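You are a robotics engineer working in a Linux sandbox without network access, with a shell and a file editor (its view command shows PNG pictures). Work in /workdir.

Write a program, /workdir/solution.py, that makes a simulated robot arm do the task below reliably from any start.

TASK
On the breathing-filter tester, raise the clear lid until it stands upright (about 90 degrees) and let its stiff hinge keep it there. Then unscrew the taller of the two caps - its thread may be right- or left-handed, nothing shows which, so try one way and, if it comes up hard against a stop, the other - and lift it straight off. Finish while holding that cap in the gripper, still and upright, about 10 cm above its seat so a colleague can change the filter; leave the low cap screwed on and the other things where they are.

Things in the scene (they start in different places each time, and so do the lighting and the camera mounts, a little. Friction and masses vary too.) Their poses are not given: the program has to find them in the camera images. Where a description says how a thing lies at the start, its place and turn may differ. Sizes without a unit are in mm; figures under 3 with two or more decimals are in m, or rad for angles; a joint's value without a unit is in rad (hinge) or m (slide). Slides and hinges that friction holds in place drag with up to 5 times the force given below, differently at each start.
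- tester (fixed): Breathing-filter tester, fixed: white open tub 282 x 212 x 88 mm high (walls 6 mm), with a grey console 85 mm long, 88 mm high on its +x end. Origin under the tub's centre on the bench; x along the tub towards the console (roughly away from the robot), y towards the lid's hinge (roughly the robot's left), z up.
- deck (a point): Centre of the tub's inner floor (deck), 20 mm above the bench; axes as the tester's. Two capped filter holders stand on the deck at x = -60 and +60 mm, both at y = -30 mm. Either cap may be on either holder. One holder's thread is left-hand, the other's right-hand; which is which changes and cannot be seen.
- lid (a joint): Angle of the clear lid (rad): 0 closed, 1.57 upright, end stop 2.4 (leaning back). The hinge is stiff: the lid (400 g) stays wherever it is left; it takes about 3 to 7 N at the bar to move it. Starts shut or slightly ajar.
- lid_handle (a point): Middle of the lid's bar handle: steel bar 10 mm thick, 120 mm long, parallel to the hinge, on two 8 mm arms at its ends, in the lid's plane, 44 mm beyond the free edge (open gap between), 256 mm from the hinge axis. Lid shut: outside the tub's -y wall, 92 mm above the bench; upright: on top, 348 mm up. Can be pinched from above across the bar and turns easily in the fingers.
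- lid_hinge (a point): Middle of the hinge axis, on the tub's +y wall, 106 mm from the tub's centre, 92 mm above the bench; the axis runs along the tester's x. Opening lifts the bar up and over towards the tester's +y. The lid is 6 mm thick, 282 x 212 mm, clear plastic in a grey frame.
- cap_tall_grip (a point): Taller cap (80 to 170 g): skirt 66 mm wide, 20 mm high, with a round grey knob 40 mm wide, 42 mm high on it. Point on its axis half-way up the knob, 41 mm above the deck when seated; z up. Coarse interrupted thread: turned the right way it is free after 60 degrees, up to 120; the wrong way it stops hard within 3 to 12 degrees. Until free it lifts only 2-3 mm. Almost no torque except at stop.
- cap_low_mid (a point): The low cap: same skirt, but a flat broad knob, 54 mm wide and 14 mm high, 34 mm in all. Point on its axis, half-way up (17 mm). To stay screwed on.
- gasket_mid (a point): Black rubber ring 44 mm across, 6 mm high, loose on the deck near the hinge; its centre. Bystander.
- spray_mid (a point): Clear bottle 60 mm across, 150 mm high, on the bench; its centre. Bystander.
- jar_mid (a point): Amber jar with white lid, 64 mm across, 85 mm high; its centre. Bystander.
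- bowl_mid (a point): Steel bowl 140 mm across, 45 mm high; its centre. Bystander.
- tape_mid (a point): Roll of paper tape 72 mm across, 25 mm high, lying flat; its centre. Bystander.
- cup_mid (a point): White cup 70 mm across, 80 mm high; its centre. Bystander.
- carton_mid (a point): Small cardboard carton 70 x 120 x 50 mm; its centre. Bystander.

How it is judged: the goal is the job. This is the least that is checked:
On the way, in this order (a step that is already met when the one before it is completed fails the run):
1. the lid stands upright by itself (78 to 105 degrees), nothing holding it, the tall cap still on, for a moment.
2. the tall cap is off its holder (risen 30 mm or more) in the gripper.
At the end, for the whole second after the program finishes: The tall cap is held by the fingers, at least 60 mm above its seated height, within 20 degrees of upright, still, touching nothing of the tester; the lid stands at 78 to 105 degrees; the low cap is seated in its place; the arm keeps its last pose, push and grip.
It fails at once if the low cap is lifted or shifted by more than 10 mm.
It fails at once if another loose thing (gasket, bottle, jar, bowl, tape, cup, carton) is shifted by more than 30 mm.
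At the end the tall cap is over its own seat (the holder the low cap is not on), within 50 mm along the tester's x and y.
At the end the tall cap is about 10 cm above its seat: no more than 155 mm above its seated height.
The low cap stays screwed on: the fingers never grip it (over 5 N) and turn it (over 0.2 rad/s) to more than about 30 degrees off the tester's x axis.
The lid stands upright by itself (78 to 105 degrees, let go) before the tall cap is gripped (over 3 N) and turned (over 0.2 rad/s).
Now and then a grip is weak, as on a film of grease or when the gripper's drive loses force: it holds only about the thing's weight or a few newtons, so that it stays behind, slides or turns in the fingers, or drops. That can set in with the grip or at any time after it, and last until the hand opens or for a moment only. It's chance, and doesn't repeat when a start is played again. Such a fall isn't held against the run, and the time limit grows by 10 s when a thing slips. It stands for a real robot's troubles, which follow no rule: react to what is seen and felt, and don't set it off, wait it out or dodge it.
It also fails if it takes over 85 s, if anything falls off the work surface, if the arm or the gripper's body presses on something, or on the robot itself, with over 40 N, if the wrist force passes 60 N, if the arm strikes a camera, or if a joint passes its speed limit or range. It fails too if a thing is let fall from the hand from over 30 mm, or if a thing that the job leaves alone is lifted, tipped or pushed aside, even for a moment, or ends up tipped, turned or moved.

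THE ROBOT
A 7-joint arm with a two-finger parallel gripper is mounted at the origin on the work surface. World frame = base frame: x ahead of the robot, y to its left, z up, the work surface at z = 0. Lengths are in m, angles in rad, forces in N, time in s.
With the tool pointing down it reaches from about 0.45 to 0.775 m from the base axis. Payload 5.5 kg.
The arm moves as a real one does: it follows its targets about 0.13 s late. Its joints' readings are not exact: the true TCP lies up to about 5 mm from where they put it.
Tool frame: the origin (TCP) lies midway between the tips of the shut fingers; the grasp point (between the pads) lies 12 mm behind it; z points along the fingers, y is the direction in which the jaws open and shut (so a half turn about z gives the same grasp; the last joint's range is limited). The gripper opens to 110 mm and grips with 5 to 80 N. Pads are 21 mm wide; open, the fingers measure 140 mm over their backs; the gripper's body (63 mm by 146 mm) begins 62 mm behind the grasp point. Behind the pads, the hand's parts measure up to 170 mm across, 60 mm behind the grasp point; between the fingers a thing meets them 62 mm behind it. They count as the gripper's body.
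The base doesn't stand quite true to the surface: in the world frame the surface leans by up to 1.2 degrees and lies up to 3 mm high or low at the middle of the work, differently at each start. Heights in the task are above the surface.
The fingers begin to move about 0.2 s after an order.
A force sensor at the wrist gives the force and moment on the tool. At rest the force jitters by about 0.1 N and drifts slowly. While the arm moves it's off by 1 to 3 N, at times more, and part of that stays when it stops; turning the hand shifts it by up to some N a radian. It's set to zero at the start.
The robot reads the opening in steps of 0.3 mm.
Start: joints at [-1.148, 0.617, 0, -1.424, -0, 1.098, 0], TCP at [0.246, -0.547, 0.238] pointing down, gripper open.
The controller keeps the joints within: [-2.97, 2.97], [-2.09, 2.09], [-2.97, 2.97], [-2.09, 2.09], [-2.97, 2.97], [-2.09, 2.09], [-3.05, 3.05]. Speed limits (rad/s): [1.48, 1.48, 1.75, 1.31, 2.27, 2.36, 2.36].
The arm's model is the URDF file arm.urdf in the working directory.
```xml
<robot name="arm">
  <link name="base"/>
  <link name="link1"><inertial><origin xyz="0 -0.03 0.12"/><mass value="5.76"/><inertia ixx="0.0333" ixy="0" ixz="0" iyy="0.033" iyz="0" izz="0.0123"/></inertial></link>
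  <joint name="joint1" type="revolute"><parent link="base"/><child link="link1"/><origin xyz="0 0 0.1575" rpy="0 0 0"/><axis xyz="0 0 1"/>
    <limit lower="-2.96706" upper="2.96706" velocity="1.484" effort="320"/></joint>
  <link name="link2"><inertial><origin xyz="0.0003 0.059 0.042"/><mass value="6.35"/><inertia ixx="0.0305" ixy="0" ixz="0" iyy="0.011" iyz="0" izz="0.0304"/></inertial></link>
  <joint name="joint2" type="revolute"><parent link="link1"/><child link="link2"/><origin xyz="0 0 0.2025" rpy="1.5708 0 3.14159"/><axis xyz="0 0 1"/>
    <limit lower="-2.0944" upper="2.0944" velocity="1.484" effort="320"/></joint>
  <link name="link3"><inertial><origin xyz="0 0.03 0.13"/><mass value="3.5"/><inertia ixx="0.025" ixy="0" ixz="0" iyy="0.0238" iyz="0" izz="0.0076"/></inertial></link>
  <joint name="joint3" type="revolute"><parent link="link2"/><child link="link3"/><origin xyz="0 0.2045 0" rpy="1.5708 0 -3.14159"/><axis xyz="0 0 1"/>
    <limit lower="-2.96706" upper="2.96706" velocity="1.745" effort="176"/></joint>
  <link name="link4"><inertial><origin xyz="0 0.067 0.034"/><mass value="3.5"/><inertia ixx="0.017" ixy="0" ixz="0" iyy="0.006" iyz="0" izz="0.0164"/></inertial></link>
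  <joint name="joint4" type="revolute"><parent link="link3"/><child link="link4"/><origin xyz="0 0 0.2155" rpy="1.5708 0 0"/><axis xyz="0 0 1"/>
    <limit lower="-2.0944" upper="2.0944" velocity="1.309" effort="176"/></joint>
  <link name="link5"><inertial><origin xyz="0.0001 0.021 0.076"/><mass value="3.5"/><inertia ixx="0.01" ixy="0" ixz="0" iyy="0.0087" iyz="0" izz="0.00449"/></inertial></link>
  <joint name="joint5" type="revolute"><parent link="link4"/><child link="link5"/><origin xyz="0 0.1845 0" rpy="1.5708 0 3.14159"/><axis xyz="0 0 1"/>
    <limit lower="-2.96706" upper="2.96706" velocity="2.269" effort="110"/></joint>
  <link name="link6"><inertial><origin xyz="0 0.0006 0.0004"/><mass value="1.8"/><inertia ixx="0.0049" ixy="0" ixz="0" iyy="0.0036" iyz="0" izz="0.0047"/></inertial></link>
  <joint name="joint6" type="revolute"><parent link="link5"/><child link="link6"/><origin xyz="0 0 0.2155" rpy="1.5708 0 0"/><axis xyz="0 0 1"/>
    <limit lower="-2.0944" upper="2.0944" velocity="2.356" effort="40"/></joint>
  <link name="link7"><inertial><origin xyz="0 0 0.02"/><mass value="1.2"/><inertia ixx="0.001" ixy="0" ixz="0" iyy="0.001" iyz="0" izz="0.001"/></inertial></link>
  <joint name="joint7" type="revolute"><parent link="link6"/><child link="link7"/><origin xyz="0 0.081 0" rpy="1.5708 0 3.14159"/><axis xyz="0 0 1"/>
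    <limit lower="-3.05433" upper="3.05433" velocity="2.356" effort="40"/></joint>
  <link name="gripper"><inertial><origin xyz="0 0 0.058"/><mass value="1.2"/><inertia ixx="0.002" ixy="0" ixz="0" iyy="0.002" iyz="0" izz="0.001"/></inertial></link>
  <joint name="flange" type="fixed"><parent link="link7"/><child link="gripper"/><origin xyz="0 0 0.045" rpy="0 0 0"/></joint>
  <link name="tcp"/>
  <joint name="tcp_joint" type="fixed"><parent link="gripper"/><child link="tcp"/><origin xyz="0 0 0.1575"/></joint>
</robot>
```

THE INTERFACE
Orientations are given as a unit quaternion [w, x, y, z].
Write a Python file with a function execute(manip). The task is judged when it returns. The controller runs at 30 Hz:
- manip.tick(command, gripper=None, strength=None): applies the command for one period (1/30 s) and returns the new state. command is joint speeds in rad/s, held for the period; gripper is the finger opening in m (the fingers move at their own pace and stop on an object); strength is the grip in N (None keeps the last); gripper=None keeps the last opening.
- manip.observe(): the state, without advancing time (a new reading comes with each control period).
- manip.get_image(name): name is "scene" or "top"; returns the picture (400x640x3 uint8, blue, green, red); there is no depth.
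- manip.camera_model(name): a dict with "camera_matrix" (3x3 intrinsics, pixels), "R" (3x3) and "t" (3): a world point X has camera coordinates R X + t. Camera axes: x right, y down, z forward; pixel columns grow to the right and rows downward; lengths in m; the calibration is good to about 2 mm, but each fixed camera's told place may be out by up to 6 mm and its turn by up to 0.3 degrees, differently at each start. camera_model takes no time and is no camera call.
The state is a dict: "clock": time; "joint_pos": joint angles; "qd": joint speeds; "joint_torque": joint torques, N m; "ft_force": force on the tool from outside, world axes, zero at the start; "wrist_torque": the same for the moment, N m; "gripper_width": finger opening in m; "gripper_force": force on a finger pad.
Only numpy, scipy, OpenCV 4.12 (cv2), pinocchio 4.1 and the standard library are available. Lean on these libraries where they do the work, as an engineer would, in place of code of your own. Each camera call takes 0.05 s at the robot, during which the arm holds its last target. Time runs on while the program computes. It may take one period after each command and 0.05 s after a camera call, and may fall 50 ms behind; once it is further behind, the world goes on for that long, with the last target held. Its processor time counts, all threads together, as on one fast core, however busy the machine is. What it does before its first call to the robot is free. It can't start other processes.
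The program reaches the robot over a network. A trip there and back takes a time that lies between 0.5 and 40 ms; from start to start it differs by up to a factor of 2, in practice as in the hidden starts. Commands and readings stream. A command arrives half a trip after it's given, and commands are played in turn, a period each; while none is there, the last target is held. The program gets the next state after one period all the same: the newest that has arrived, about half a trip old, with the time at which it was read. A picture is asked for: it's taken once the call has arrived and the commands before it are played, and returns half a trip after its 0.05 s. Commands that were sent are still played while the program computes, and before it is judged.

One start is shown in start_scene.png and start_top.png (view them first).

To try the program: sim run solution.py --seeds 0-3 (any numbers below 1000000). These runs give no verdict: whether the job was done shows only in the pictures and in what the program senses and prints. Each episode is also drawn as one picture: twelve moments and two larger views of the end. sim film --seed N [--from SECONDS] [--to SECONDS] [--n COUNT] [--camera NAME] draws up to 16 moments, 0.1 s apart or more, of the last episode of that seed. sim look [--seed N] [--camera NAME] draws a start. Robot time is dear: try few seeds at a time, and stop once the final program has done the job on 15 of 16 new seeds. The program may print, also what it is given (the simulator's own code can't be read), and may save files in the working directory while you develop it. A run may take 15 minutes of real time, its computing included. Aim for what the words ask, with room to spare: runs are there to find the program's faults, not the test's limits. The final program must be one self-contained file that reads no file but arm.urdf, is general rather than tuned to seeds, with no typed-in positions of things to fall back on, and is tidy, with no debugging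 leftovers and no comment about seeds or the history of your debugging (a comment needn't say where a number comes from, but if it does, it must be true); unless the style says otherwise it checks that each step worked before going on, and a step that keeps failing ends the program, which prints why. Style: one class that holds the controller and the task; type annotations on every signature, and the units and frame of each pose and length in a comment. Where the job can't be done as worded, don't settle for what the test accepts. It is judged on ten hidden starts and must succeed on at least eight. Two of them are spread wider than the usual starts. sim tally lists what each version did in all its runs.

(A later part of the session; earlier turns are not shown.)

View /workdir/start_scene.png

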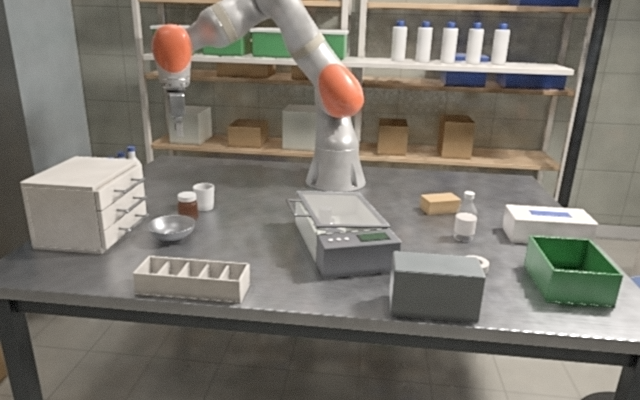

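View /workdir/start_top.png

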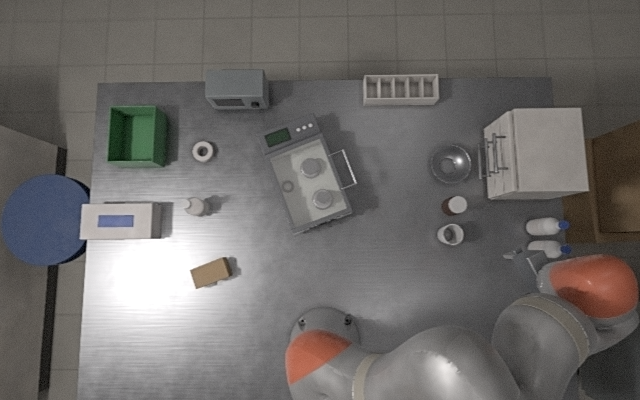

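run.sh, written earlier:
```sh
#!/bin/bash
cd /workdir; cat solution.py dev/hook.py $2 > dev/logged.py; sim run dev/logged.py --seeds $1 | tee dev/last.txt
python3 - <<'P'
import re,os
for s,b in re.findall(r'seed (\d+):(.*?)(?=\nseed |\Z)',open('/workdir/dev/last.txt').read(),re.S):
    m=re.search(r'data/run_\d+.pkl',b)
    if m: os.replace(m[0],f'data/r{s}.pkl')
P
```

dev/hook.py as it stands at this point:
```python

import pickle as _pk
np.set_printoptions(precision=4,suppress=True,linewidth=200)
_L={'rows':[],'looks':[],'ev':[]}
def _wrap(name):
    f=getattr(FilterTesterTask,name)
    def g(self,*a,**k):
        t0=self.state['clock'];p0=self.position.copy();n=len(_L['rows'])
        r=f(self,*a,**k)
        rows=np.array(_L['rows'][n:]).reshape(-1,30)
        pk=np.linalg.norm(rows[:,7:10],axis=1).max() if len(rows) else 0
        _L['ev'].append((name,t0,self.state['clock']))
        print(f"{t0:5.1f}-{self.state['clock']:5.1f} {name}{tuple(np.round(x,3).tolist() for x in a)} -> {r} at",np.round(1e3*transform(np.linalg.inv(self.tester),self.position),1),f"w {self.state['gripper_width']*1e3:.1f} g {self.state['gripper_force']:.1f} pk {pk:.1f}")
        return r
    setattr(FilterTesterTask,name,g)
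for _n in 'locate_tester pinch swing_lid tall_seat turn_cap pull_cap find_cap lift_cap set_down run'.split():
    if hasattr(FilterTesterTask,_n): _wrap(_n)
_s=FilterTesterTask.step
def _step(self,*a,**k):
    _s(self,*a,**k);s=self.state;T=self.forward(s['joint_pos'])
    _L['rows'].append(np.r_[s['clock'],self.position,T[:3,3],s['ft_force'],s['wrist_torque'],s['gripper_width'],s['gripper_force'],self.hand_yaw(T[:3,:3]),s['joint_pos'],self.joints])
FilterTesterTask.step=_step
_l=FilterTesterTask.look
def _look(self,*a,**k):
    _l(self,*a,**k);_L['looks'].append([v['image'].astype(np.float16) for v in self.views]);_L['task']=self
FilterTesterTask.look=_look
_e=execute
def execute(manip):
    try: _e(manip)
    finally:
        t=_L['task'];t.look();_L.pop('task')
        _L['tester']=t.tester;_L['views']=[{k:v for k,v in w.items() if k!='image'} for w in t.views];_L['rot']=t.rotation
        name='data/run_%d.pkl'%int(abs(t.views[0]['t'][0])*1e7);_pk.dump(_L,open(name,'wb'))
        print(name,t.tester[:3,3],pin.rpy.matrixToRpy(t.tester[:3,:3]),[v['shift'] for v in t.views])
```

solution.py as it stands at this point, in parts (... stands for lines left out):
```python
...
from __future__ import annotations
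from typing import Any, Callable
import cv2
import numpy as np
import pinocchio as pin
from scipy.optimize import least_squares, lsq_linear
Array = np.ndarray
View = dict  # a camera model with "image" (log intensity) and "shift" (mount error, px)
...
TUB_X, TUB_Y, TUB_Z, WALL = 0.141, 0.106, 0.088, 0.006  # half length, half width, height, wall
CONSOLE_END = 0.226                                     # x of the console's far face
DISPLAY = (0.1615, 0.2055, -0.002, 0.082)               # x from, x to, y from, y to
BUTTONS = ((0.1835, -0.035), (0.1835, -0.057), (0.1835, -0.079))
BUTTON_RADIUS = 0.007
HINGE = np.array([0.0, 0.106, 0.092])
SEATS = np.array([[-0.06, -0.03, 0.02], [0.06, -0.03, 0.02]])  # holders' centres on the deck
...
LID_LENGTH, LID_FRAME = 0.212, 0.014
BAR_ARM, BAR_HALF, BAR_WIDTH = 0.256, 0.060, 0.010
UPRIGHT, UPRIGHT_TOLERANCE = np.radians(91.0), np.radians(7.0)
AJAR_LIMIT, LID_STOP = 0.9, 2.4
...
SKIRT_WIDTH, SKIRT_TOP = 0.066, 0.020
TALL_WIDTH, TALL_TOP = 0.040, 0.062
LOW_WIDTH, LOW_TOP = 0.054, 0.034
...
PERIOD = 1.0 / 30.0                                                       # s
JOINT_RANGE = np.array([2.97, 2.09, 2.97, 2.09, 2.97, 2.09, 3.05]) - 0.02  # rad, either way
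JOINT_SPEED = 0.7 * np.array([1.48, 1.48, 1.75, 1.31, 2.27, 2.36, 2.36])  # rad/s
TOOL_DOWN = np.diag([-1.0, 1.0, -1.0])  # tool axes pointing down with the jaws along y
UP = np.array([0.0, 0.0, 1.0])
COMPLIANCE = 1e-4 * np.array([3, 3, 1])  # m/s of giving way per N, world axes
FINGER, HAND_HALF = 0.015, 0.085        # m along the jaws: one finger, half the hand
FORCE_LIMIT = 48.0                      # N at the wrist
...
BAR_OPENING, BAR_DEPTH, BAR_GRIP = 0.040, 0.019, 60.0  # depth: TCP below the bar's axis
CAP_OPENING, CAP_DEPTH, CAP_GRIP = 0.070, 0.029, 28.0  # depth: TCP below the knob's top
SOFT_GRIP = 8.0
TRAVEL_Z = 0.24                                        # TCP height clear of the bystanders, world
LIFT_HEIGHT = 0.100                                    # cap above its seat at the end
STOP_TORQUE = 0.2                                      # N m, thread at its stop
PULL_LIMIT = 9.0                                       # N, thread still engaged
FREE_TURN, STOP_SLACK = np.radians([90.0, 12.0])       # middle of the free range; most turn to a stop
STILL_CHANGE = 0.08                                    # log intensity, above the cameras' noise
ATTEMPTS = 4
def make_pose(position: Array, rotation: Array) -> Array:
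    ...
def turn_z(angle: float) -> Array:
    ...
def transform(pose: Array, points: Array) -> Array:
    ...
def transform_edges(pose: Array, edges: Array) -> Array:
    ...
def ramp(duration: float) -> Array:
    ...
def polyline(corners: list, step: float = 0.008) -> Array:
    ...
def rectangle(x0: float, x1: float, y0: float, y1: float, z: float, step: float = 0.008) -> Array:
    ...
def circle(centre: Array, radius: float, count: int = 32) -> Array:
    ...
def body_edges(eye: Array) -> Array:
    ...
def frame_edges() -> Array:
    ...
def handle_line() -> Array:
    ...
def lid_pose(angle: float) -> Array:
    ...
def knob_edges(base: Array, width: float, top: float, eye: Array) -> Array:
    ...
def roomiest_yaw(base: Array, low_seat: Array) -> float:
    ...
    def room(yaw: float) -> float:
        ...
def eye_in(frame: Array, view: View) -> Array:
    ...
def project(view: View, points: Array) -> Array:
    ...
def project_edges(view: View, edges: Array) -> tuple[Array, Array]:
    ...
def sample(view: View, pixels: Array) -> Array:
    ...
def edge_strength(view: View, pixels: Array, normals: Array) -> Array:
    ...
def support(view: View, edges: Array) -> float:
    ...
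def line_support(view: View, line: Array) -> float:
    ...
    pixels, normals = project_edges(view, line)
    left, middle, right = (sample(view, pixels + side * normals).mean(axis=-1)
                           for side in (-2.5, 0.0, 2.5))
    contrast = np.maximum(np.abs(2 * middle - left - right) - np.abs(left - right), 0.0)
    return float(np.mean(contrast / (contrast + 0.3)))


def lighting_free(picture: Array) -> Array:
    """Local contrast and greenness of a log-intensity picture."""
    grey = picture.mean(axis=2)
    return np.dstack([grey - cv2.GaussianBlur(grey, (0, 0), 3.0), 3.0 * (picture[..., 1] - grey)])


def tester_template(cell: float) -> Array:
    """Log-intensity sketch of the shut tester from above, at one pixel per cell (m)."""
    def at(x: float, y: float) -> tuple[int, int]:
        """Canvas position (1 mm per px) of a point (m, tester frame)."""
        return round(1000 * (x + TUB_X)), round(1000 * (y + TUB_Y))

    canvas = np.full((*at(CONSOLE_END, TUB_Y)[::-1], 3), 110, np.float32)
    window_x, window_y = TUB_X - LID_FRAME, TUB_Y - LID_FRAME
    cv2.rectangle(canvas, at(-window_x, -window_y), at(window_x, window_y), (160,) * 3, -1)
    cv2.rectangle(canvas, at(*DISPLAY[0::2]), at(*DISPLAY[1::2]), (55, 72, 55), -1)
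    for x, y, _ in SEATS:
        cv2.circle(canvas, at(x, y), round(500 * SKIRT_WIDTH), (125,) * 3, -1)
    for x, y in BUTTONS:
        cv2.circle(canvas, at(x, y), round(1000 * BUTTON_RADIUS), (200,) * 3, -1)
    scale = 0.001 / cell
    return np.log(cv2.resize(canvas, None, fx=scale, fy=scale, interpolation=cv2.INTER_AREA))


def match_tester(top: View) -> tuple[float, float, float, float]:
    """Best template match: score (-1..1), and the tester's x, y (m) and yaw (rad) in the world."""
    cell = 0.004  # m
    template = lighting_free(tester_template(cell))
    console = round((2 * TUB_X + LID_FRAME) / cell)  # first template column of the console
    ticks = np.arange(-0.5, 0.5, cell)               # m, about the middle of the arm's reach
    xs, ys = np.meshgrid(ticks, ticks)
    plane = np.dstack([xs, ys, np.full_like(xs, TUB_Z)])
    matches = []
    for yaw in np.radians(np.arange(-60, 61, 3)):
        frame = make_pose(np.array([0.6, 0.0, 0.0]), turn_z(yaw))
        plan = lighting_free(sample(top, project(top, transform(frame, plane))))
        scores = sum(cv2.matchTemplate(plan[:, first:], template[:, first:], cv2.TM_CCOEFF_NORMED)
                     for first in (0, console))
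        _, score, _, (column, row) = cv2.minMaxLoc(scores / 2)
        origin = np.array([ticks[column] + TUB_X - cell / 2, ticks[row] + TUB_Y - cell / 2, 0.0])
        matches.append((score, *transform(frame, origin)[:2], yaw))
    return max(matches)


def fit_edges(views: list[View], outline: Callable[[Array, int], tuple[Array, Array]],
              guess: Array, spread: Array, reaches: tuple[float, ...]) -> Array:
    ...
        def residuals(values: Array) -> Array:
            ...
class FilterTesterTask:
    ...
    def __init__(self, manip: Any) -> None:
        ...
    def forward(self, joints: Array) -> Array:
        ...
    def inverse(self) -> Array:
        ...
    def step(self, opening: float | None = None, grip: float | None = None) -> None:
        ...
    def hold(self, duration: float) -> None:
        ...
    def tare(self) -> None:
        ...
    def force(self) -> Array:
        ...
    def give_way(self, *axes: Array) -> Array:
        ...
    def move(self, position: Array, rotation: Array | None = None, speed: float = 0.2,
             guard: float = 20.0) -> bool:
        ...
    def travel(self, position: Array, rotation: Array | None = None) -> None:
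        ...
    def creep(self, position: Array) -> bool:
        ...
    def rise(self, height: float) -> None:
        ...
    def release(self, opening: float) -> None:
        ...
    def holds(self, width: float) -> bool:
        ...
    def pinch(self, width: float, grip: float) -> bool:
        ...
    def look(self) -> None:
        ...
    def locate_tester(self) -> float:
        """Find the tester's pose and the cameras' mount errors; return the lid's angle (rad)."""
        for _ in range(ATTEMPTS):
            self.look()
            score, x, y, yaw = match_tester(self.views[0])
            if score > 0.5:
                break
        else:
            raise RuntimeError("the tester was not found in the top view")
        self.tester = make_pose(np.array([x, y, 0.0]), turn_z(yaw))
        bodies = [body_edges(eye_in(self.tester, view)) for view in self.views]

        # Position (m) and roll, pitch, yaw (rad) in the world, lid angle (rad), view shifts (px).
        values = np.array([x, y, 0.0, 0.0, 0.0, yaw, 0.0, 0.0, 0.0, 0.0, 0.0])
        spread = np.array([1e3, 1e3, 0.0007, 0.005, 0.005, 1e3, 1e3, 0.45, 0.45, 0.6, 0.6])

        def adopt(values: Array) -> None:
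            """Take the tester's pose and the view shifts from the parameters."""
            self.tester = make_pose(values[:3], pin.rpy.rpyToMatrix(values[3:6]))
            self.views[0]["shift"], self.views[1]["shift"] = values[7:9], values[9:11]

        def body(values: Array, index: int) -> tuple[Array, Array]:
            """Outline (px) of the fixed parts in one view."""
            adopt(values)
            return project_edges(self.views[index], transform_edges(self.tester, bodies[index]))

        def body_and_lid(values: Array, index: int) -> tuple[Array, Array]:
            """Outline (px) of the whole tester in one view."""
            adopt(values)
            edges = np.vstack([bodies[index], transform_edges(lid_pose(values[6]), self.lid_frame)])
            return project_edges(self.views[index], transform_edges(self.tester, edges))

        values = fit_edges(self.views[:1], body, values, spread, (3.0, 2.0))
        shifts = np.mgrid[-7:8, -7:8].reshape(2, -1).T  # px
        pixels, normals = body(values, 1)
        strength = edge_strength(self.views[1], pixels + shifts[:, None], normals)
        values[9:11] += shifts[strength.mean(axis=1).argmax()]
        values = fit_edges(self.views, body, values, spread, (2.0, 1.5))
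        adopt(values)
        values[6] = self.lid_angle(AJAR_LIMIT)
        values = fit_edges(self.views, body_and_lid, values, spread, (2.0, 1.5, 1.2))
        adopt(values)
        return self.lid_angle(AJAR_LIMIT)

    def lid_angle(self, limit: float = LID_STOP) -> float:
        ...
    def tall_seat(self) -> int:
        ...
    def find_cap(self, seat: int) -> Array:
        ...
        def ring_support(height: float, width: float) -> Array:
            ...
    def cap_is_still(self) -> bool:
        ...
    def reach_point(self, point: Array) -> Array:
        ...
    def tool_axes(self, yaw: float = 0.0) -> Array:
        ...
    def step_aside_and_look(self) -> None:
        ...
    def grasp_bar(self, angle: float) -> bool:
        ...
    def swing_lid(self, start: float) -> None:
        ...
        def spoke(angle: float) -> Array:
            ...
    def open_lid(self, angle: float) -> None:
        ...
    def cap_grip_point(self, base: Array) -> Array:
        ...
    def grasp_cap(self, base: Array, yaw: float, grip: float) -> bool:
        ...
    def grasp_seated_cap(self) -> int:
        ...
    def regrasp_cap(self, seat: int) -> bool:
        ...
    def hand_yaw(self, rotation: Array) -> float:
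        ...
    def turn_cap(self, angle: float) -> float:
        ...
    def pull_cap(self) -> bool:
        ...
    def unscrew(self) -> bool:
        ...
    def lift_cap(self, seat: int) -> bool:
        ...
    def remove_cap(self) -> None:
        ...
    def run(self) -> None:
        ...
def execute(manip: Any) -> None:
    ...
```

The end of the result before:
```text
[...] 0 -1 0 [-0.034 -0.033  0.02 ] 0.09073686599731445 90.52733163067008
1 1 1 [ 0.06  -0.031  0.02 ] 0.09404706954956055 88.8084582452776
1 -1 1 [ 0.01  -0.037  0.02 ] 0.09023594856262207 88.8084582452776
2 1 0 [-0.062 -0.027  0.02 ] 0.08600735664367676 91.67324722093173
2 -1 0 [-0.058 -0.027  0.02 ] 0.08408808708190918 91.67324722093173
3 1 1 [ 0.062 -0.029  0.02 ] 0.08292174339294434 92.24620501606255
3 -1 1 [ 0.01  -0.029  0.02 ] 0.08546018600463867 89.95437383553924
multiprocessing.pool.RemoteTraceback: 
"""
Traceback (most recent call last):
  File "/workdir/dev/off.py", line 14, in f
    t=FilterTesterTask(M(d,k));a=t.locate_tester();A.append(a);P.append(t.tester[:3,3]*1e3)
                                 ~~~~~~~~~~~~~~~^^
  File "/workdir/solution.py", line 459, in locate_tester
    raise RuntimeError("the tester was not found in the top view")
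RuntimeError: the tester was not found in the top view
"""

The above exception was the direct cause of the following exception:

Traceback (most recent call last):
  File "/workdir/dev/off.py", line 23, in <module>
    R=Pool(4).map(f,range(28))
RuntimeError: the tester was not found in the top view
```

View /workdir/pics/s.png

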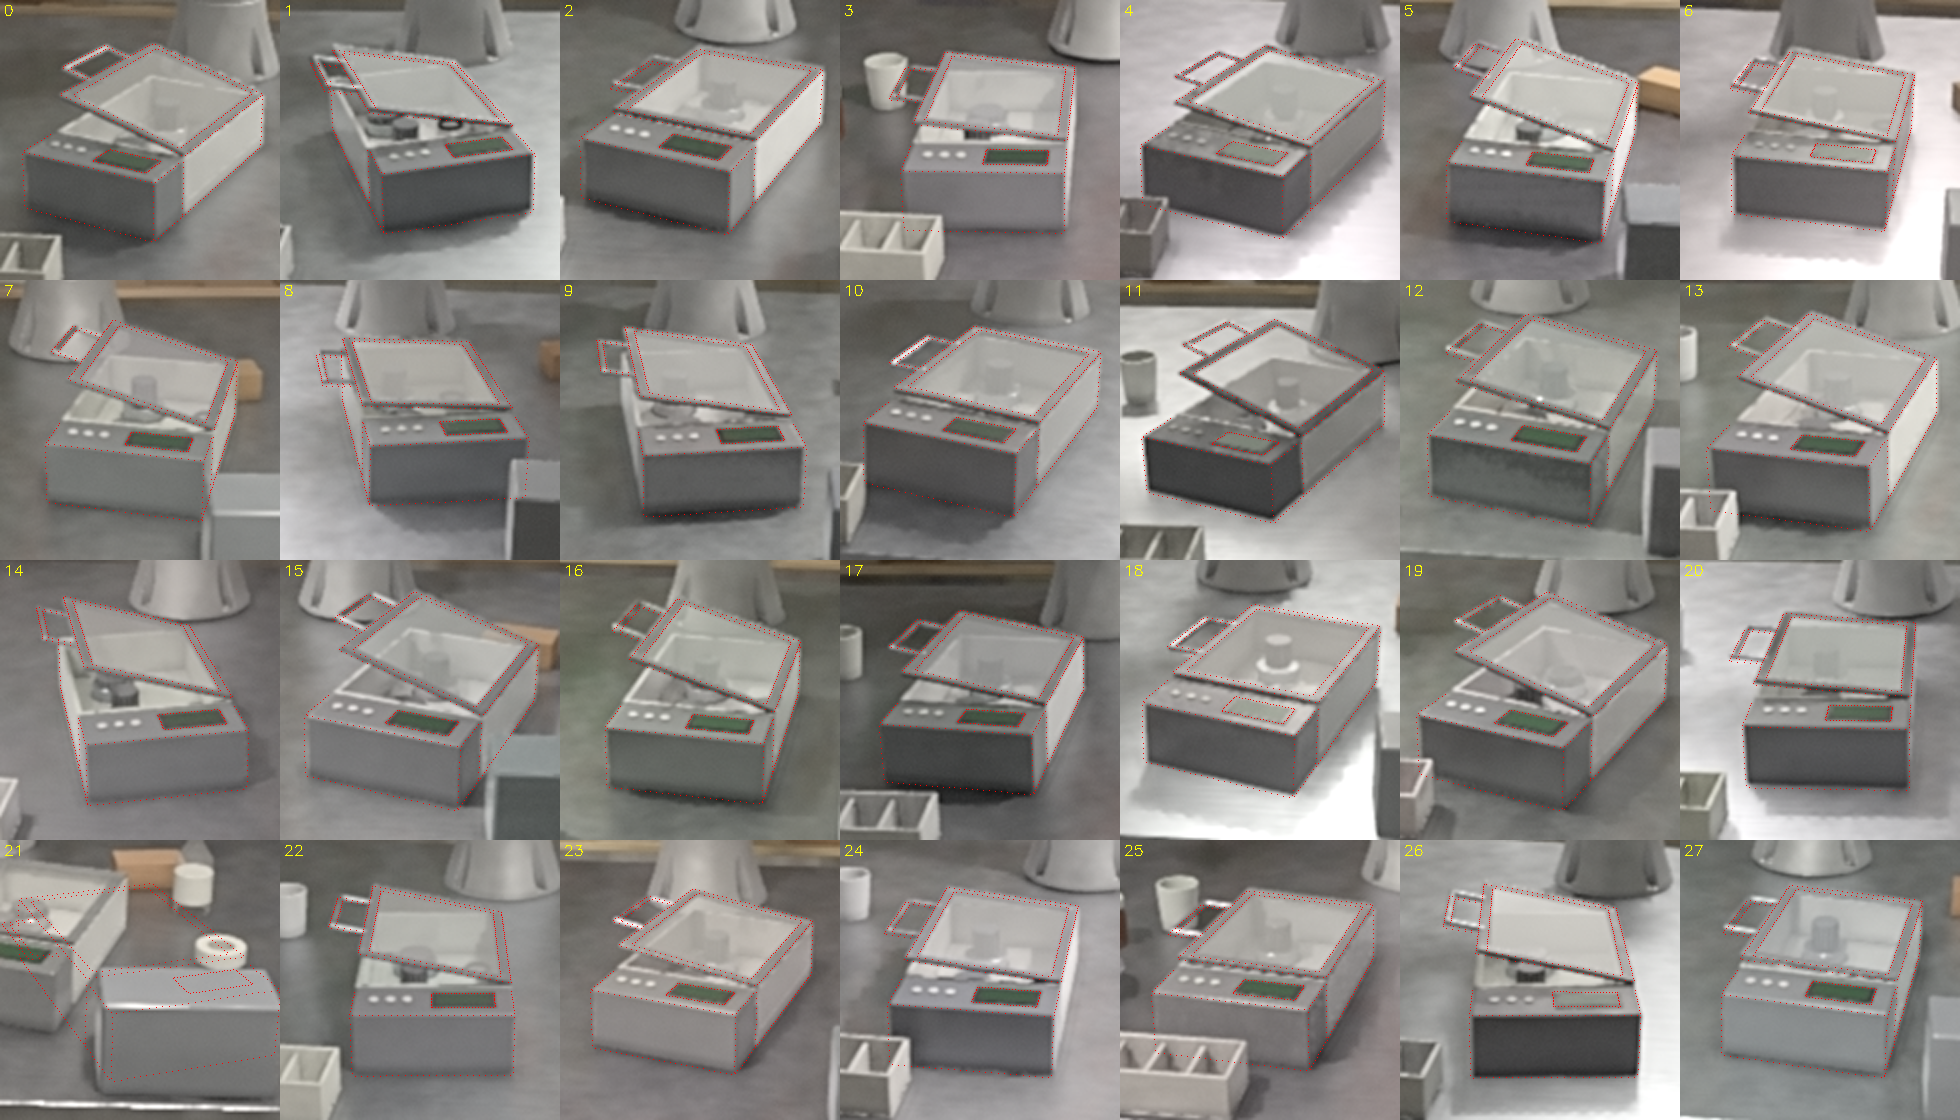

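```bash
cd /workdir; cat > dev/mt.py <<'E'
import os;os.environ['OMP_NUM_THREADS']=os.environ['OPENBLAS_NUM_THREADS']='1'
import sys,pickle;sys.path.insert(0,'.')
from solution import *
from multiprocessing import Pool
cv2.setNumThreads(1)
def f(i):
    d=pickle.load(open(f'data/s{i}.pkl','rb'));v=dict(d['top_m'],shift=np.zeros(2),image=np.log(np.mean(d['top'][:3],0,dtype=np.float32)+10))
    a=match_tester(v)
    T=make_pose([a[1],a[2],0],turn_z(a[3]));poly=project(v,transform(T,np.array([[-.15,-.12,.09],[.24,-.12,.09],[.24,.12,.09],[-.15,.12,.09]]))).astype(np.int32)
    m=cv2.fillPoly(np.zeros((400,640),np.uint8),[poly],1)>0;v['image'][m]=cv2.GaussianBlur(v['image'],(0,0),15)[m]
    return i,np.round(a,3),round(match_tester(v)[0],2)
for r in Pool(4).map(f,range(28)):print(*r)
E
python3 dev/mt.py
```

```text
0 [ 0.766  0.496 -0.054 -0.419] 0.52
1 [ 0.765  0.505 -0.024  0.367] 0.53
2 [ 0.767  0.563  0.02  -0.314] 0.5
3 [ 0.725  0.549 -0.138  0.105] 0.45
4 [ 0.808  0.575 -0.029 -0.367] 0.43
5 [ 0.672  0.531  0.125 -0.209] 0.43
6 [ 0.744  0.508  0.05  -0.105] 0.43
7 [ 0.583  0.493  0.161 -0.262] 0.45
8 [0.793 0.513 0.076 0.209] 0.5
9 [0.766 0.531 0.023 0.262] 0.51
10 [ 0.712  0.596  0.005 -0.314] 0.47
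11 [ 0.709  0.474 -0.102 -0.367] 0.54
12 [ 0.779  0.633  0.095 -0.262] 0.51
13 [ 0.718  0.591 -0.051 -0.157] 0.44
14 [ 0.682  0.555 -0.032  0.314] 0.44
15 [ 0.649  0.563  0.151 -0.367] 0.44
16 [ 0.716  0.523  0.028 -0.157] 0.5
17 [ 0.736  0.489 -0.125 -0.105] 0.49
18 [ 0.717  0.607  0.087 -0.367] 0.51
19 [ 0.764  0.604  0.003 -0.367] 0.47
20 [ 0.747  0.551 -0.044  0.   ] 0.48
21 [ 0.454  0.555  0.124 -0.314] 0.4
22 [ 0.631  0.569 -0.064  0.105] 0.42
23 [ 0.729  0.505  0.048 -0.314] 0.48
24 [ 0.764  0.579 -0.072  0.   ] 0.49
25 [ 0.611  0.566 -0.161 -0.105] 0.41
26 [ 0.684  0.582 -0.047  0.157] 0.47
27 [ 0.681  0.6    0.081 -0.157] 0.44
```

```bash
cd /workdir; python3 - <<'E'
s=open('solution.py').read()
def between(a,b,c):
    global s
    i=s.index(a);j=s.index(b,i);s=s[:i]+c+s[j:]
between("def lighting_free","def tester_template",'''def lighting_free(picture: Array) -> tuple[Array, Array]:
    """Local contrast, with glints clipped, and greenness of a log-intensity picture."""
    grey = picture.mean(axis=2)
    contrast = grey - cv2.GaussianBlur(grey, (0, 0), 4.0)
    return np.clip(contrast, -0.15, 0.15), picture[..., 1] - grey


''')
s=s.replace("template = lighting_free(tester_template(cell))","sketch, sketch_green = lighting_free(tester_template(cell))")
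between("        plan = lighting_free","        origin = np.array",'''        plan, plan_green = lighting_free(sample(top, project(top, transform(frame, plane))))
        pairs = (plan, sketch), (plan[:, console:], sketch[:, console:]), (plan_green, sketch_green)
        scores = sum(cv2.matchTemplate(*pair, cv2.TM_CCOEFF_NORMED) for pair in pairs)
        _, score, _, (column, row) = cv2.minMaxLoc(scores / len(pairs))
''')
open('solution.py','w').write(s)
E
python3 dev/mt.py
```

```text
0 [ 0.742  0.496 -0.054 -0.419] 0.38
1 [ 0.76   0.505 -0.024  0.367] 0.38
2 [ 0.837  0.563  0.02  -0.314] 0.35
3 [ 0.727  0.549 -0.138  0.105] 0.36
4 [ 0.764  0.575 -0.029 -0.367] 0.3
5 [ 0.67   0.531  0.125 -0.209] 0.44
6 [ 0.794  0.508  0.05  -0.105] 0.36
7 [ 0.59   0.493  0.161 -0.262] 0.41
8 [0.822 0.514 0.072 0.209] 0.35
9 [0.796 0.531 0.023 0.262] 0.4
10 [ 0.739  0.594 -0.003 -0.262] 0.35
11 [ 0.667  0.476 -0.098 -0.367] 0.39
12 [ 0.755  0.633  0.095 -0.262] 0.38
13 [ 0.719  0.591 -0.051 -0.157] 0.3
14 [ 0.706  0.552 -0.025  0.262] 0.32
15 [ 0.714  0.563  0.151 -0.367] 0.37
16 [ 0.719  0.523  0.028 -0.157] 0.4
17 [ 0.747  0.489 -0.125 -0.105] 0.39
18 [ 0.74   0.607  0.087 -0.367] 0.36
19 [ 0.754  0.604  0.003 -0.367] 0.43
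20 [ 0.779  0.55  -0.051  0.052] 0.32
21 [ 0.589  0.555  0.124 -0.314] 0.37
22 [ 0.603  0.569 -0.064  0.105] 0.4
23 [ 0.713  0.505  0.048 -0.314] 0.35
24 [ 0.744  0.579 -0.076  0.   ] 0.35
25 [ 0.644  0.562 -0.157 -0.105] 0.31
26 [ 0.703  0.582 -0.047  0.157] 0.32
27 [ 0.672  0.599  0.077 -0.157] 0.41
```

```bash
cd /workdir; sed -i 's/if score > 0.5:/if score > 0.45:/' solution.py; python3 dev/off.py
```

```text
0 match 0.74 lid [0.26 0.26 0.26] 0.26 [490. -61.   1.] ptp [0.1 0.3 0. ] [ 0.001 -0.001 -0.386] [-0.  -0.5 -0.3 -1.5]
1 match 0.76 lid [0.25 0.25 0.25] 0.25 [507. -24.  -1.] ptp [0.1 0.1 0. ] [0.002 0.023 0.356] [-1.   0.8 -1.5  1.8]
2 match 0.83 lid [0.01 0.01 0.01] 0.01 [561.  24.   1.] ptp [0.2 0.1 0. ] [ 0.007  0.004 -0.326] [ 0.2 -0.4  0.5 -0.9]
3 match 0.72 lid [0.11 0.11 0.11] 0.11 [ 547. -129.   -0.] ptp [0. 0. 0.] [-0.002  0.     0.065] [ 0.3 -0.1  0.4  0.4]
4 match 0.74 lid [0.13 0.13 0.13] 0.13 [570. -33.   0.] ptp [0.2 0.1 0. ] [ 0.002  0.    -0.337] [-0.1 -0.5 -0.3 -1.6]
5 match 0.68 lid [0.29 0.29 0.29] 0.29 [530. 116.   0.] ptp [0.1 0.3 0. ] [ 0.007  0.    -0.176] [-0.5 -0.1 -0.6 -0.5]
6 match 0.78 lid [0.11 0.11 0.11] 0.11 [506.  47.   0.] ptp [0.4 0.2 0.1] [ 0.002 -0.002 -0.101] [-0.7 -0.2 -1.2 -0.5]
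7 match 0.60 lid [0.27 0.27 0.27] 0.27 [486. 155.   1.] ptp [0.1 0.1 0. ] [ 0.01   0.001 -0.221] [ 0.5 -0.2  1.2 -1.9]
8 match 0.82 lid [0.1 0.1 0.1] 0.10 [514.  72.  -1.] ptp [0.  0.1 0.1] [-0.005  0.007  0.227] [0.4 0.5 0.5 2.5]
9 match 0.79 lid [0.19 0.19 0.2 ] 0.20 [527.  30.   0.] ptp [0.1 0.  0. ] [0.002 0.013 0.22 ] [-0.1  0.2 -0.4 -0.4]
10 match 0.75 lid [0.04 0.04 0.04] 0.04 [594.   3.  -1.] ptp [0.1 0.1 0. ] [ 0.004  0.02  -0.283] [0.5 0.3 0.7 0.7]
11 match 0.69 lid [0.3 0.3 0.3] 0.30 [ 473. -100.   -1.] ptp [0.1 0.1 0. ] [-0.004  0.    -0.379] [-0.9  0.2 -1.7  0.6]
12 match 0.77 lid [0.13 0.13 0.13] 0.13 [632.  93.  -0.] ptp [0.2 0.1 0. ] [-0.009 -0.001 -0.262] [-0.7  0.2 -1.1  0.8]
13 match 0.71 lid [0.28 0.28 0.28] 0.28 [590. -45.  -0.] ptp [0.1 0.1 0. ] [ 0.001  0.006 -0.194] [-0.4  0.1 -0.9 -0. ]
14 match 0.71 lid [0.3 0.3 0.3] 0.30 [551. -31.  -0.] ptp [0.1 0.1 0. ] [-0.004  0.002  0.29 ] [-0.3 -0.1 -0.7  0. ]
15 match 0.72 lid [0.29 0.29 0.29] 0.29 [561. 154.  -0.] ptp [0.1 0.2 0. ] [ 0.005  0.007 -0.369] [0.  0.2 0.3 0.6]
16 match 0.72 lid [0.32 0.32 0.32] 0.32 [521.  27.  -1.] ptp [0.2 0.2 0. ] [-0.006  0.007 -0.124] [0.9 0.6 1.2 2.2]
17 match 0.74 lid [0.16 0.17 0.17] 0.17 [ 490. -127.   -1.] ptp [0.2 0.  0. ] [ 0.008  0.01  -0.111] [-0.8  0.5 -0.9  1.1]
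18 match 0.75 lid [0. 0. 0.] 0.00 [604.  82.  -0.] ptp [0.  0.1 0. ] [-0.001 -0.005 -0.339] [ 0.2 -0.2  0.3 -0. ]
19 match 0.76 lid [0.25 0.25 0.25] 0.25 [600.  -3.   1.] ptp [0.1 0.  0. ] [ 0.008 -0.002 -0.353] [-1.  -0.5 -0.9 -1.8]
20 match 0.79 lid [0.08 0.08 0.08] 0.08 [546. -43.   0.] ptp [0.2 0.  0. ] [-0.008 -0.005  0.019] [ 0.6 -0.3  1.   0.6]
21 match 0.58 lid [0. 0. 0.] 0.00 [554. 125.   0.] ptp [0.2 0.1 0. ] [-0.004  0.009 -0.331] [-1.1 -0.  -1.7  0.2]
22 match 0.61 lid [0.22 0.22 0.22] 0.22 [566. -63.  -1.] ptp [0.1 0.1 0. ] [-0.002  0.011  0.121] [0.8 0.  0.8 0.6]
23 match 0.68 lid [0.14 0.14 0.14] 0.14 [501.  51.   0.] ptp [0.1 0.  0. ] [ 0.    -0.001 -0.316] [ 0.6 -0.2  0.9 -0.2]
24 match 0.74 lid [0.08 0.08 0.08] 0.08 [580. -77.  -0.] ptp [0.1 0.2 0. ] [0.005 0.004 0.006] [-0.8  0.1 -1.2  0.5]
25 match 0.66 lid [0.02 0.02 0.02] 0.02 [ 567. -162.   -1.] ptp [0.1 0.1 0. ] [-0.004  0.011 -0.101] [-0.3  0.7 -0.4  1.4]
26 match 0.68 lid [0.2 0.2 0.2] 0.20 [583. -49.  -1.] ptp [0.3 0.2 0. ] [-0.005  0.012  0.159] [-0.6  0.3 -0.8  1.6]
27 match 0.67 lid [0.06 0.06 0.06] 0.06 [596.  80.   0.] ptp [0.1 0.1 0. ] [ 0.011 -0.002 -0.141] [ 0.6 -0.1  1.2 -0.2]
```

View /workdir/pics/s.png

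```bash
cd /workdir; sed -i 's/lift_cap set_down/lift_cap cap_is_still creep/' dev/hook.py; dev/run.sh 7,11,12,21
```

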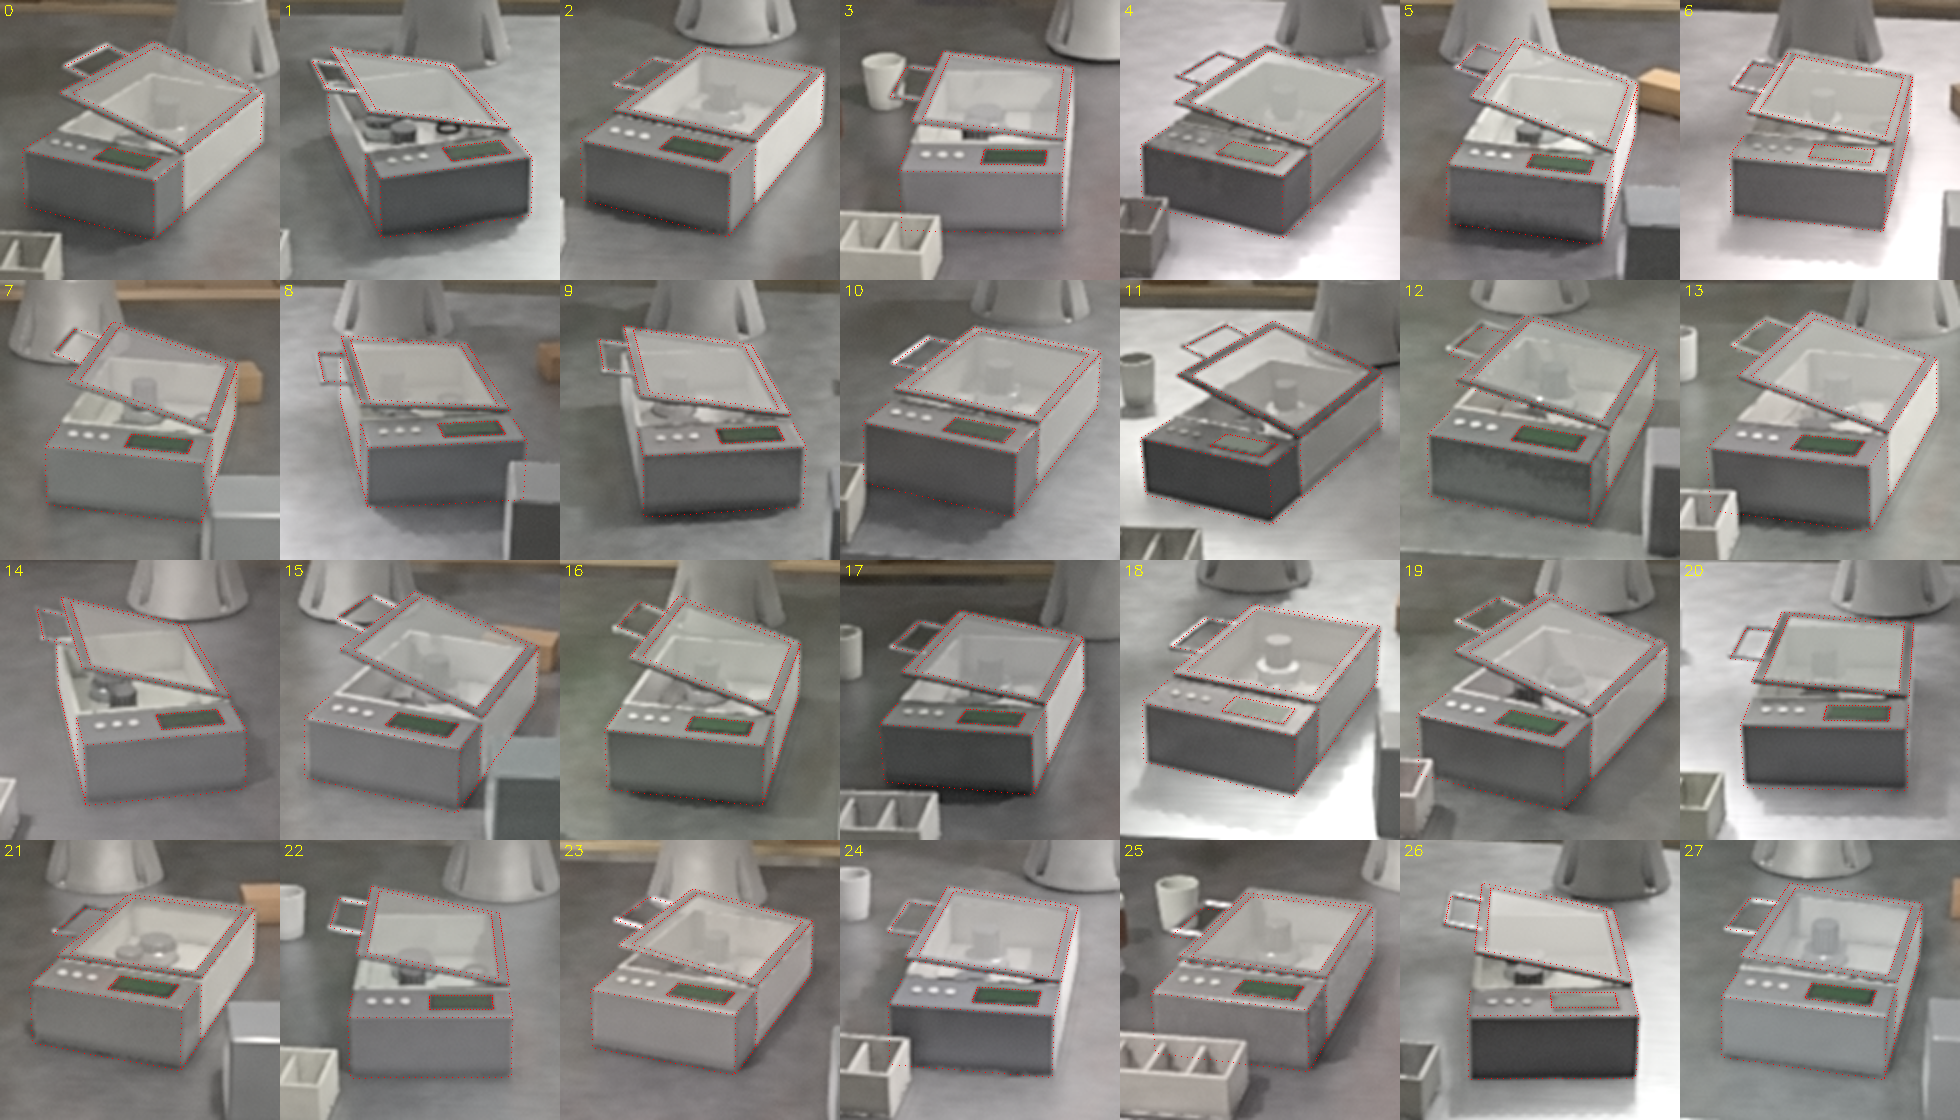

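```text
seed 7: ran (37.83 s, 0.43 s of it while the program computed)
  peaks (forces smoothed over 0.04 s; joint_speed as a share of its limit): {'wrist_N': 14.29, 'joint_speed': 0.7}
  printed:
      0.0-  0.0 locate_tester() -> 0.27 at [ -80.  -735.7  244.6] w 110.5 g 0.0 pk 0.0
      4.6-  7.0 creep([0.455, 0.016, 0.141],) -> True at [   0.  -140.9  141.3] w 39.9 g 0.0 pk 3.1
      7.0-  8.5 pinch(0.01, 60.0) -> True at [   0.  -139.9  141.3] w 9.1 g 60.0 pk 17.8
      8.5- 13.2 swing_lid(0.27,) -> None at [ -2.2 109.  338.4] w 9.1 g 60.0 pk 17.5
    The lid stands at 88 degrees.
     16.6- 16.6 tall_seat() -> 0 at [  41.1 -387.   403.9] w 39.9 g 0.0 pk 0.0
     19.7- 22.2 creep([0.421, 0.139, 0.054],) -> True at [-60. -30.  53.] w 70.0 g 0.0 pk 3.3
     22.2- 23.6 pinch(0.04, 8.0) -> True at [-60. -30.  53.] w 39.9 g 8.0 pk 1.4
     25.7- 27.1 pinch(0.04, 28.0) -> True at [-60.  -29.8  53. ] w 39.5 g 28.0 pk 2.8
     27.1- 27.9 turn_cap(1.571,) -> 0.08856491423232356 at [-60.2 -29.3  53. ] w 39.5 g 28.0 pk 8.0
     27.9- 31.1 turn_cap(-1.676,) -> 1.6759355211142806 at [-60.2 -29.3  53.2] w 39.5 g 28.0 pk 2.3
     31.1- 33.7 pull_cap() -> True at [-60.2 -29.4  73.4] w 39.5 g 28.0 pk 2.0
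     35.4- 35.9 cap_is_still() -> True at [-60.  -29.8 153. ] w 39.5 g 28.0 pk 1.6
     33.7- 35.9 lift_cap(0,) -> True at [-60.  -29.8 153. ] w 39.5 g 28.0 pk 2.4
    The tall cap is held above its seat.
      0.0- 35.9 run() -> None at [-60.  -29.8 153. ] w 39.5 g 28.0 pk 17.8
    data/run_51885.pkl [0.4863 0.1555 0.0008] [ 0.011   0.0023 -0.222 ] [array([ 0.5473, -0.208 ]), array([ 1.1711, -1.9745])]
seed 11: ran (36.13 s, 0.43 s of it while the program computed)
  peaks (forces smoothed over 0.04 s; joint_speed as a share of its limit): {'wrist_N': 16.26, 'joint_speed': 0.7}
  printed:
      0.0-  0.0 locate_tester() -> 0.3 at [ -45.6 -499.8  236.5] w 110.5 g 0.0 pk 0.0
      3.4-  5.8 creep([0.422, -0.229, 0.148],) -> True at [   0.  -138.5  148.7] w 39.9 g 0.0 pk 2.2
      5.8-  7.9 pinch(0.01, 60.0) -> True at [   0.  -132.2  148.7] w 9.1 g 60.0 pk 17.4
      7.9- 12.5 swing_lid(0.3,) -> None at [ -2.6 116.4 334.9] w 9.1 g 60.0 pk 12.3
    The lid stands at 89 degrees.
     16.0- 16.0 tall_seat() -> 0 at [ -72.8 -377.8  393. ] w 39.9 g 0.0 pk 0.0
     18.9- 21.3 creep([0.406, -0.106, 0.052],) -> True at [-60. -30.  53.] w 70.0 g 0.0 pk 1.9
     21.3- 22.8 pinch(0.04, 8.0) -> True at [-60. -30.  53.] w 39.9 g 8.0 pk 2.3
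     24.8- 26.3 pinch(0.04, 28.0) -> True at [-60. -30.  53.] w 39.5 g 28.0 pk 1.5
     26.3- 29.4 turn_cap(1.571,) -> 1.5709531776009953 at [-60.1 -29.9  53.2] w 39.5 g 28.0 pk 3.2
     29.4- 32.0 pull_cap() -> True at [-60.2 -29.8  73.5] w 39.5 g 28.0 pk 1.8
     33.7- 34.2 cap_is_still() -> True at [-60. -30. 153.] w 39.5 g 28.0 pk 1.7
     32.0- 34.2 lift_cap(0,) -> True at [-60. -30. 153.] w 39.5 g 28.0 pk 2.7
    The tall cap is held above its seat.
      0.0- 34.2 run() -> None at [-60. -30. 153.] w 39.5 g 28.0 pk 17.4
    data/run_109473.pkl [ 0.4729 -0.1004 -0.0009] [-0.0038  0.0003 -0.3785] [array([-0.9199,  0.2588]), array([-1.7305,  0.5949])]
seed 12: ran (49.12 s, 0.42 s of it while the program computed)
  peaks (forces smoothed over 0.04 s; joint_speed as a share of its limit): {'wrist_N': 48.3, 'joint_speed': 0.7}
  printed:
      0.0-  0.0 locate_tester() -> 0.13 at [-205.8 -720.7  232.2] w 110.5 g 0.0 pk 0.0
      4.7-  7.1 creep([0.594, -0.049, 0.107],) -> True at [  -0.  -147.7  106.2] w 39.9 g 0.0 pk 3.5
      7.1-  8.6 pinch(0.01, 60.0) -> True at [  -0.  -147.9  106.2] w 5.8 g 53.8 pk 6.5
    The bar slipped or the lid jammed.
      8.6- 11.1 swing_lid(0.13,) -> None at [ -2.4 -47.7 269.2] w 5.5 g 63.4 pk 48.0
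    The lid stands at 53 degrees.
     17.0- 19.5 creep([0.62, 0.048, 0.277],) -> True at [ -0.  -48.9 276.7] w 39.9 g 0.0 pk 1.3
     19.5- 20.9 pinch(0.01, 60.0) -> True at [ -0.  -48.5 276.7] w 9.1 g 60.0 pk 14.2
     20.9- 23.7 swing_lid(0.92,) -> None at [ -2.3 110.8 330.1] w 9.1 g 60.0 pk 14.3
    The lid stands at 91 degrees.
     27.6- 27.6 tall_seat() -> 0 at [-123.2 -448.1  385.7] w 39.9 g 0.0 pk 0.0
     30.8- 33.3 creep([0.567, 0.08, 0.053],) -> True at [-60. -30.  53.] w 70.0 g 0.0 pk 4.4
     33.3- 34.7 pinch(0.04, 8.0) -> True at [-60. -30.  53.] w 39.9 g 6.6 pk 3.4
     36.8- 38.2 pinch(0.04, 28.0) -> True at [-60. -30.  53.] w 39.5 g 28.0 pk 1.5
     38.2- 39.2 turn_cap(1.571,) -> 0.1526950195375638 at [-60.  -30.1  53. ] w 39.5 g 28.0 pk 3.1
     39.2- 42.4 turn_cap(-1.676,) -> 1.6759355211142806 at [-60.2 -30.   53.3] w 39.5 g 28.0 pk 4.3
     42.4- 45.0 pull_cap() -> True at [-60.2 -30.   73.5] w 39.5 g 28.0 pk 2.9
     46.7- 47.2 cap_is_still() -> True at [-60. -30. 153.] w 39.5 g 28.0 pk 1.8
     45.0- 47.2 lift_cap(0,) -> True at [-60. -30. 153.] w 39.5 g 28.0 pk 2.7
    The tall cap is held above its seat.
      0.0- 47.2 run() -> None at [-60. -30. 153.] w 39.5 g 28.0 pk 48.0
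    data/run_9585.pkl [ 0.6325  0.0931 -0.0003] [-0.0084 -0.0023 -0.2634] [array([-0.7443,  0.2333]), array([-1.0792,  0.7962])]
seed 21: ran (39.98 s, 0.42 s of it while the program computed)
  peaks (forces smoothed over 0.04 s; joint_speed as a share of its limit): {'wrist_N': 20.58, 'joint_speed': 0.7}
  printed:
      0.0-  0.0 locate_tester() -> 0.0 at [ -74.6 -736.5  233.8] w 110.5 g 0.0 pk 0.0
      4.7-  7.2 creep([0.506, -0.017, 0.074],) -> True at [   0.2 -149.9   73. ] w 39.9 g 0.0 pk 2.5
      7.2-  8.9 pinch(0.01, 60.0) -> True at [   0.2 -152.7   73. ] w 9.1 g 60.0 pk 16.0
      8.9- 14.3 swing_lid(0.0,) -> None at [  1.2 110.8 332.1] w 9.1 g 60.0 pk 17.8
    The lid stands at 92 degrees.
     18.0- 18.0 tall_seat() -> 1 at [  -1.6 -422.   389.9] w 39.9 g 0.0 pk 0.0
     21.1- 23.6 creep([0.601, 0.077, 0.053],) -> True at [ 60. -30.  53.] w 70.0 g 0.0 pk 2.9
     23.6- 25.6 pinch(0.04, 8.0) -> True at [ 54.8 -30.   53. ] w 39.9 g 8.0 pk 21.9
     27.6- 29.1 pinch(0.04, 28.0) -> True at [ 54.8 -30.1  53. ] w 39.5 g 28.0 pk 3.7
     29.1- 30.0 turn_cap(1.571,) -> 0.1526950195375638 at [ 54.7 -30.3  53. ] w 39.5 g 28.0 pk 3.9
     30.0- 33.3 turn_cap(-1.676,) -> 1.6759355211142806 at [ 54.1 -31.2  53.4] w 39.5 g 28.0 pk 5.6
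     33.3- 35.8 pull_cap() -> True at [ 54.  -31.3  73.6] w 39.5 g 28.0 pk 2.7
     37.6- 38.1 cap_is_still() -> True at [ 54.8 -30.1 153. ] w 39.5 g 28.0 pk 1.8
     35.8- 38.1 lift_cap(1,) -> True at [ 54.8 -30.1 153. ] w 39.5 g 28.0 pk 2.6
    The tall cap is held above its seat.
      0.0- 38.1 run() -> None at [ 54.8 -30.1 153. ] w 39.5 g 28.0 pk 21.9
    data/run_303914.pkl [ 0.5537  0.1249 -0.    ] [-0.0042  0.0083 -0.3307] [array([-1.1059,  0.0122]), array([-1.7242,  0.2454])]
seed 7 drawn, picture: /workdir/pics/film_37_7.png
seed 11 drawn, picture: /workdir/pics/film_37_11.png
seed 12 drawn, picture: /workdir/pics/film_37_12.png
seed 21 drawn, picture: /workdir/pics/film_37_21.png
4 run
```

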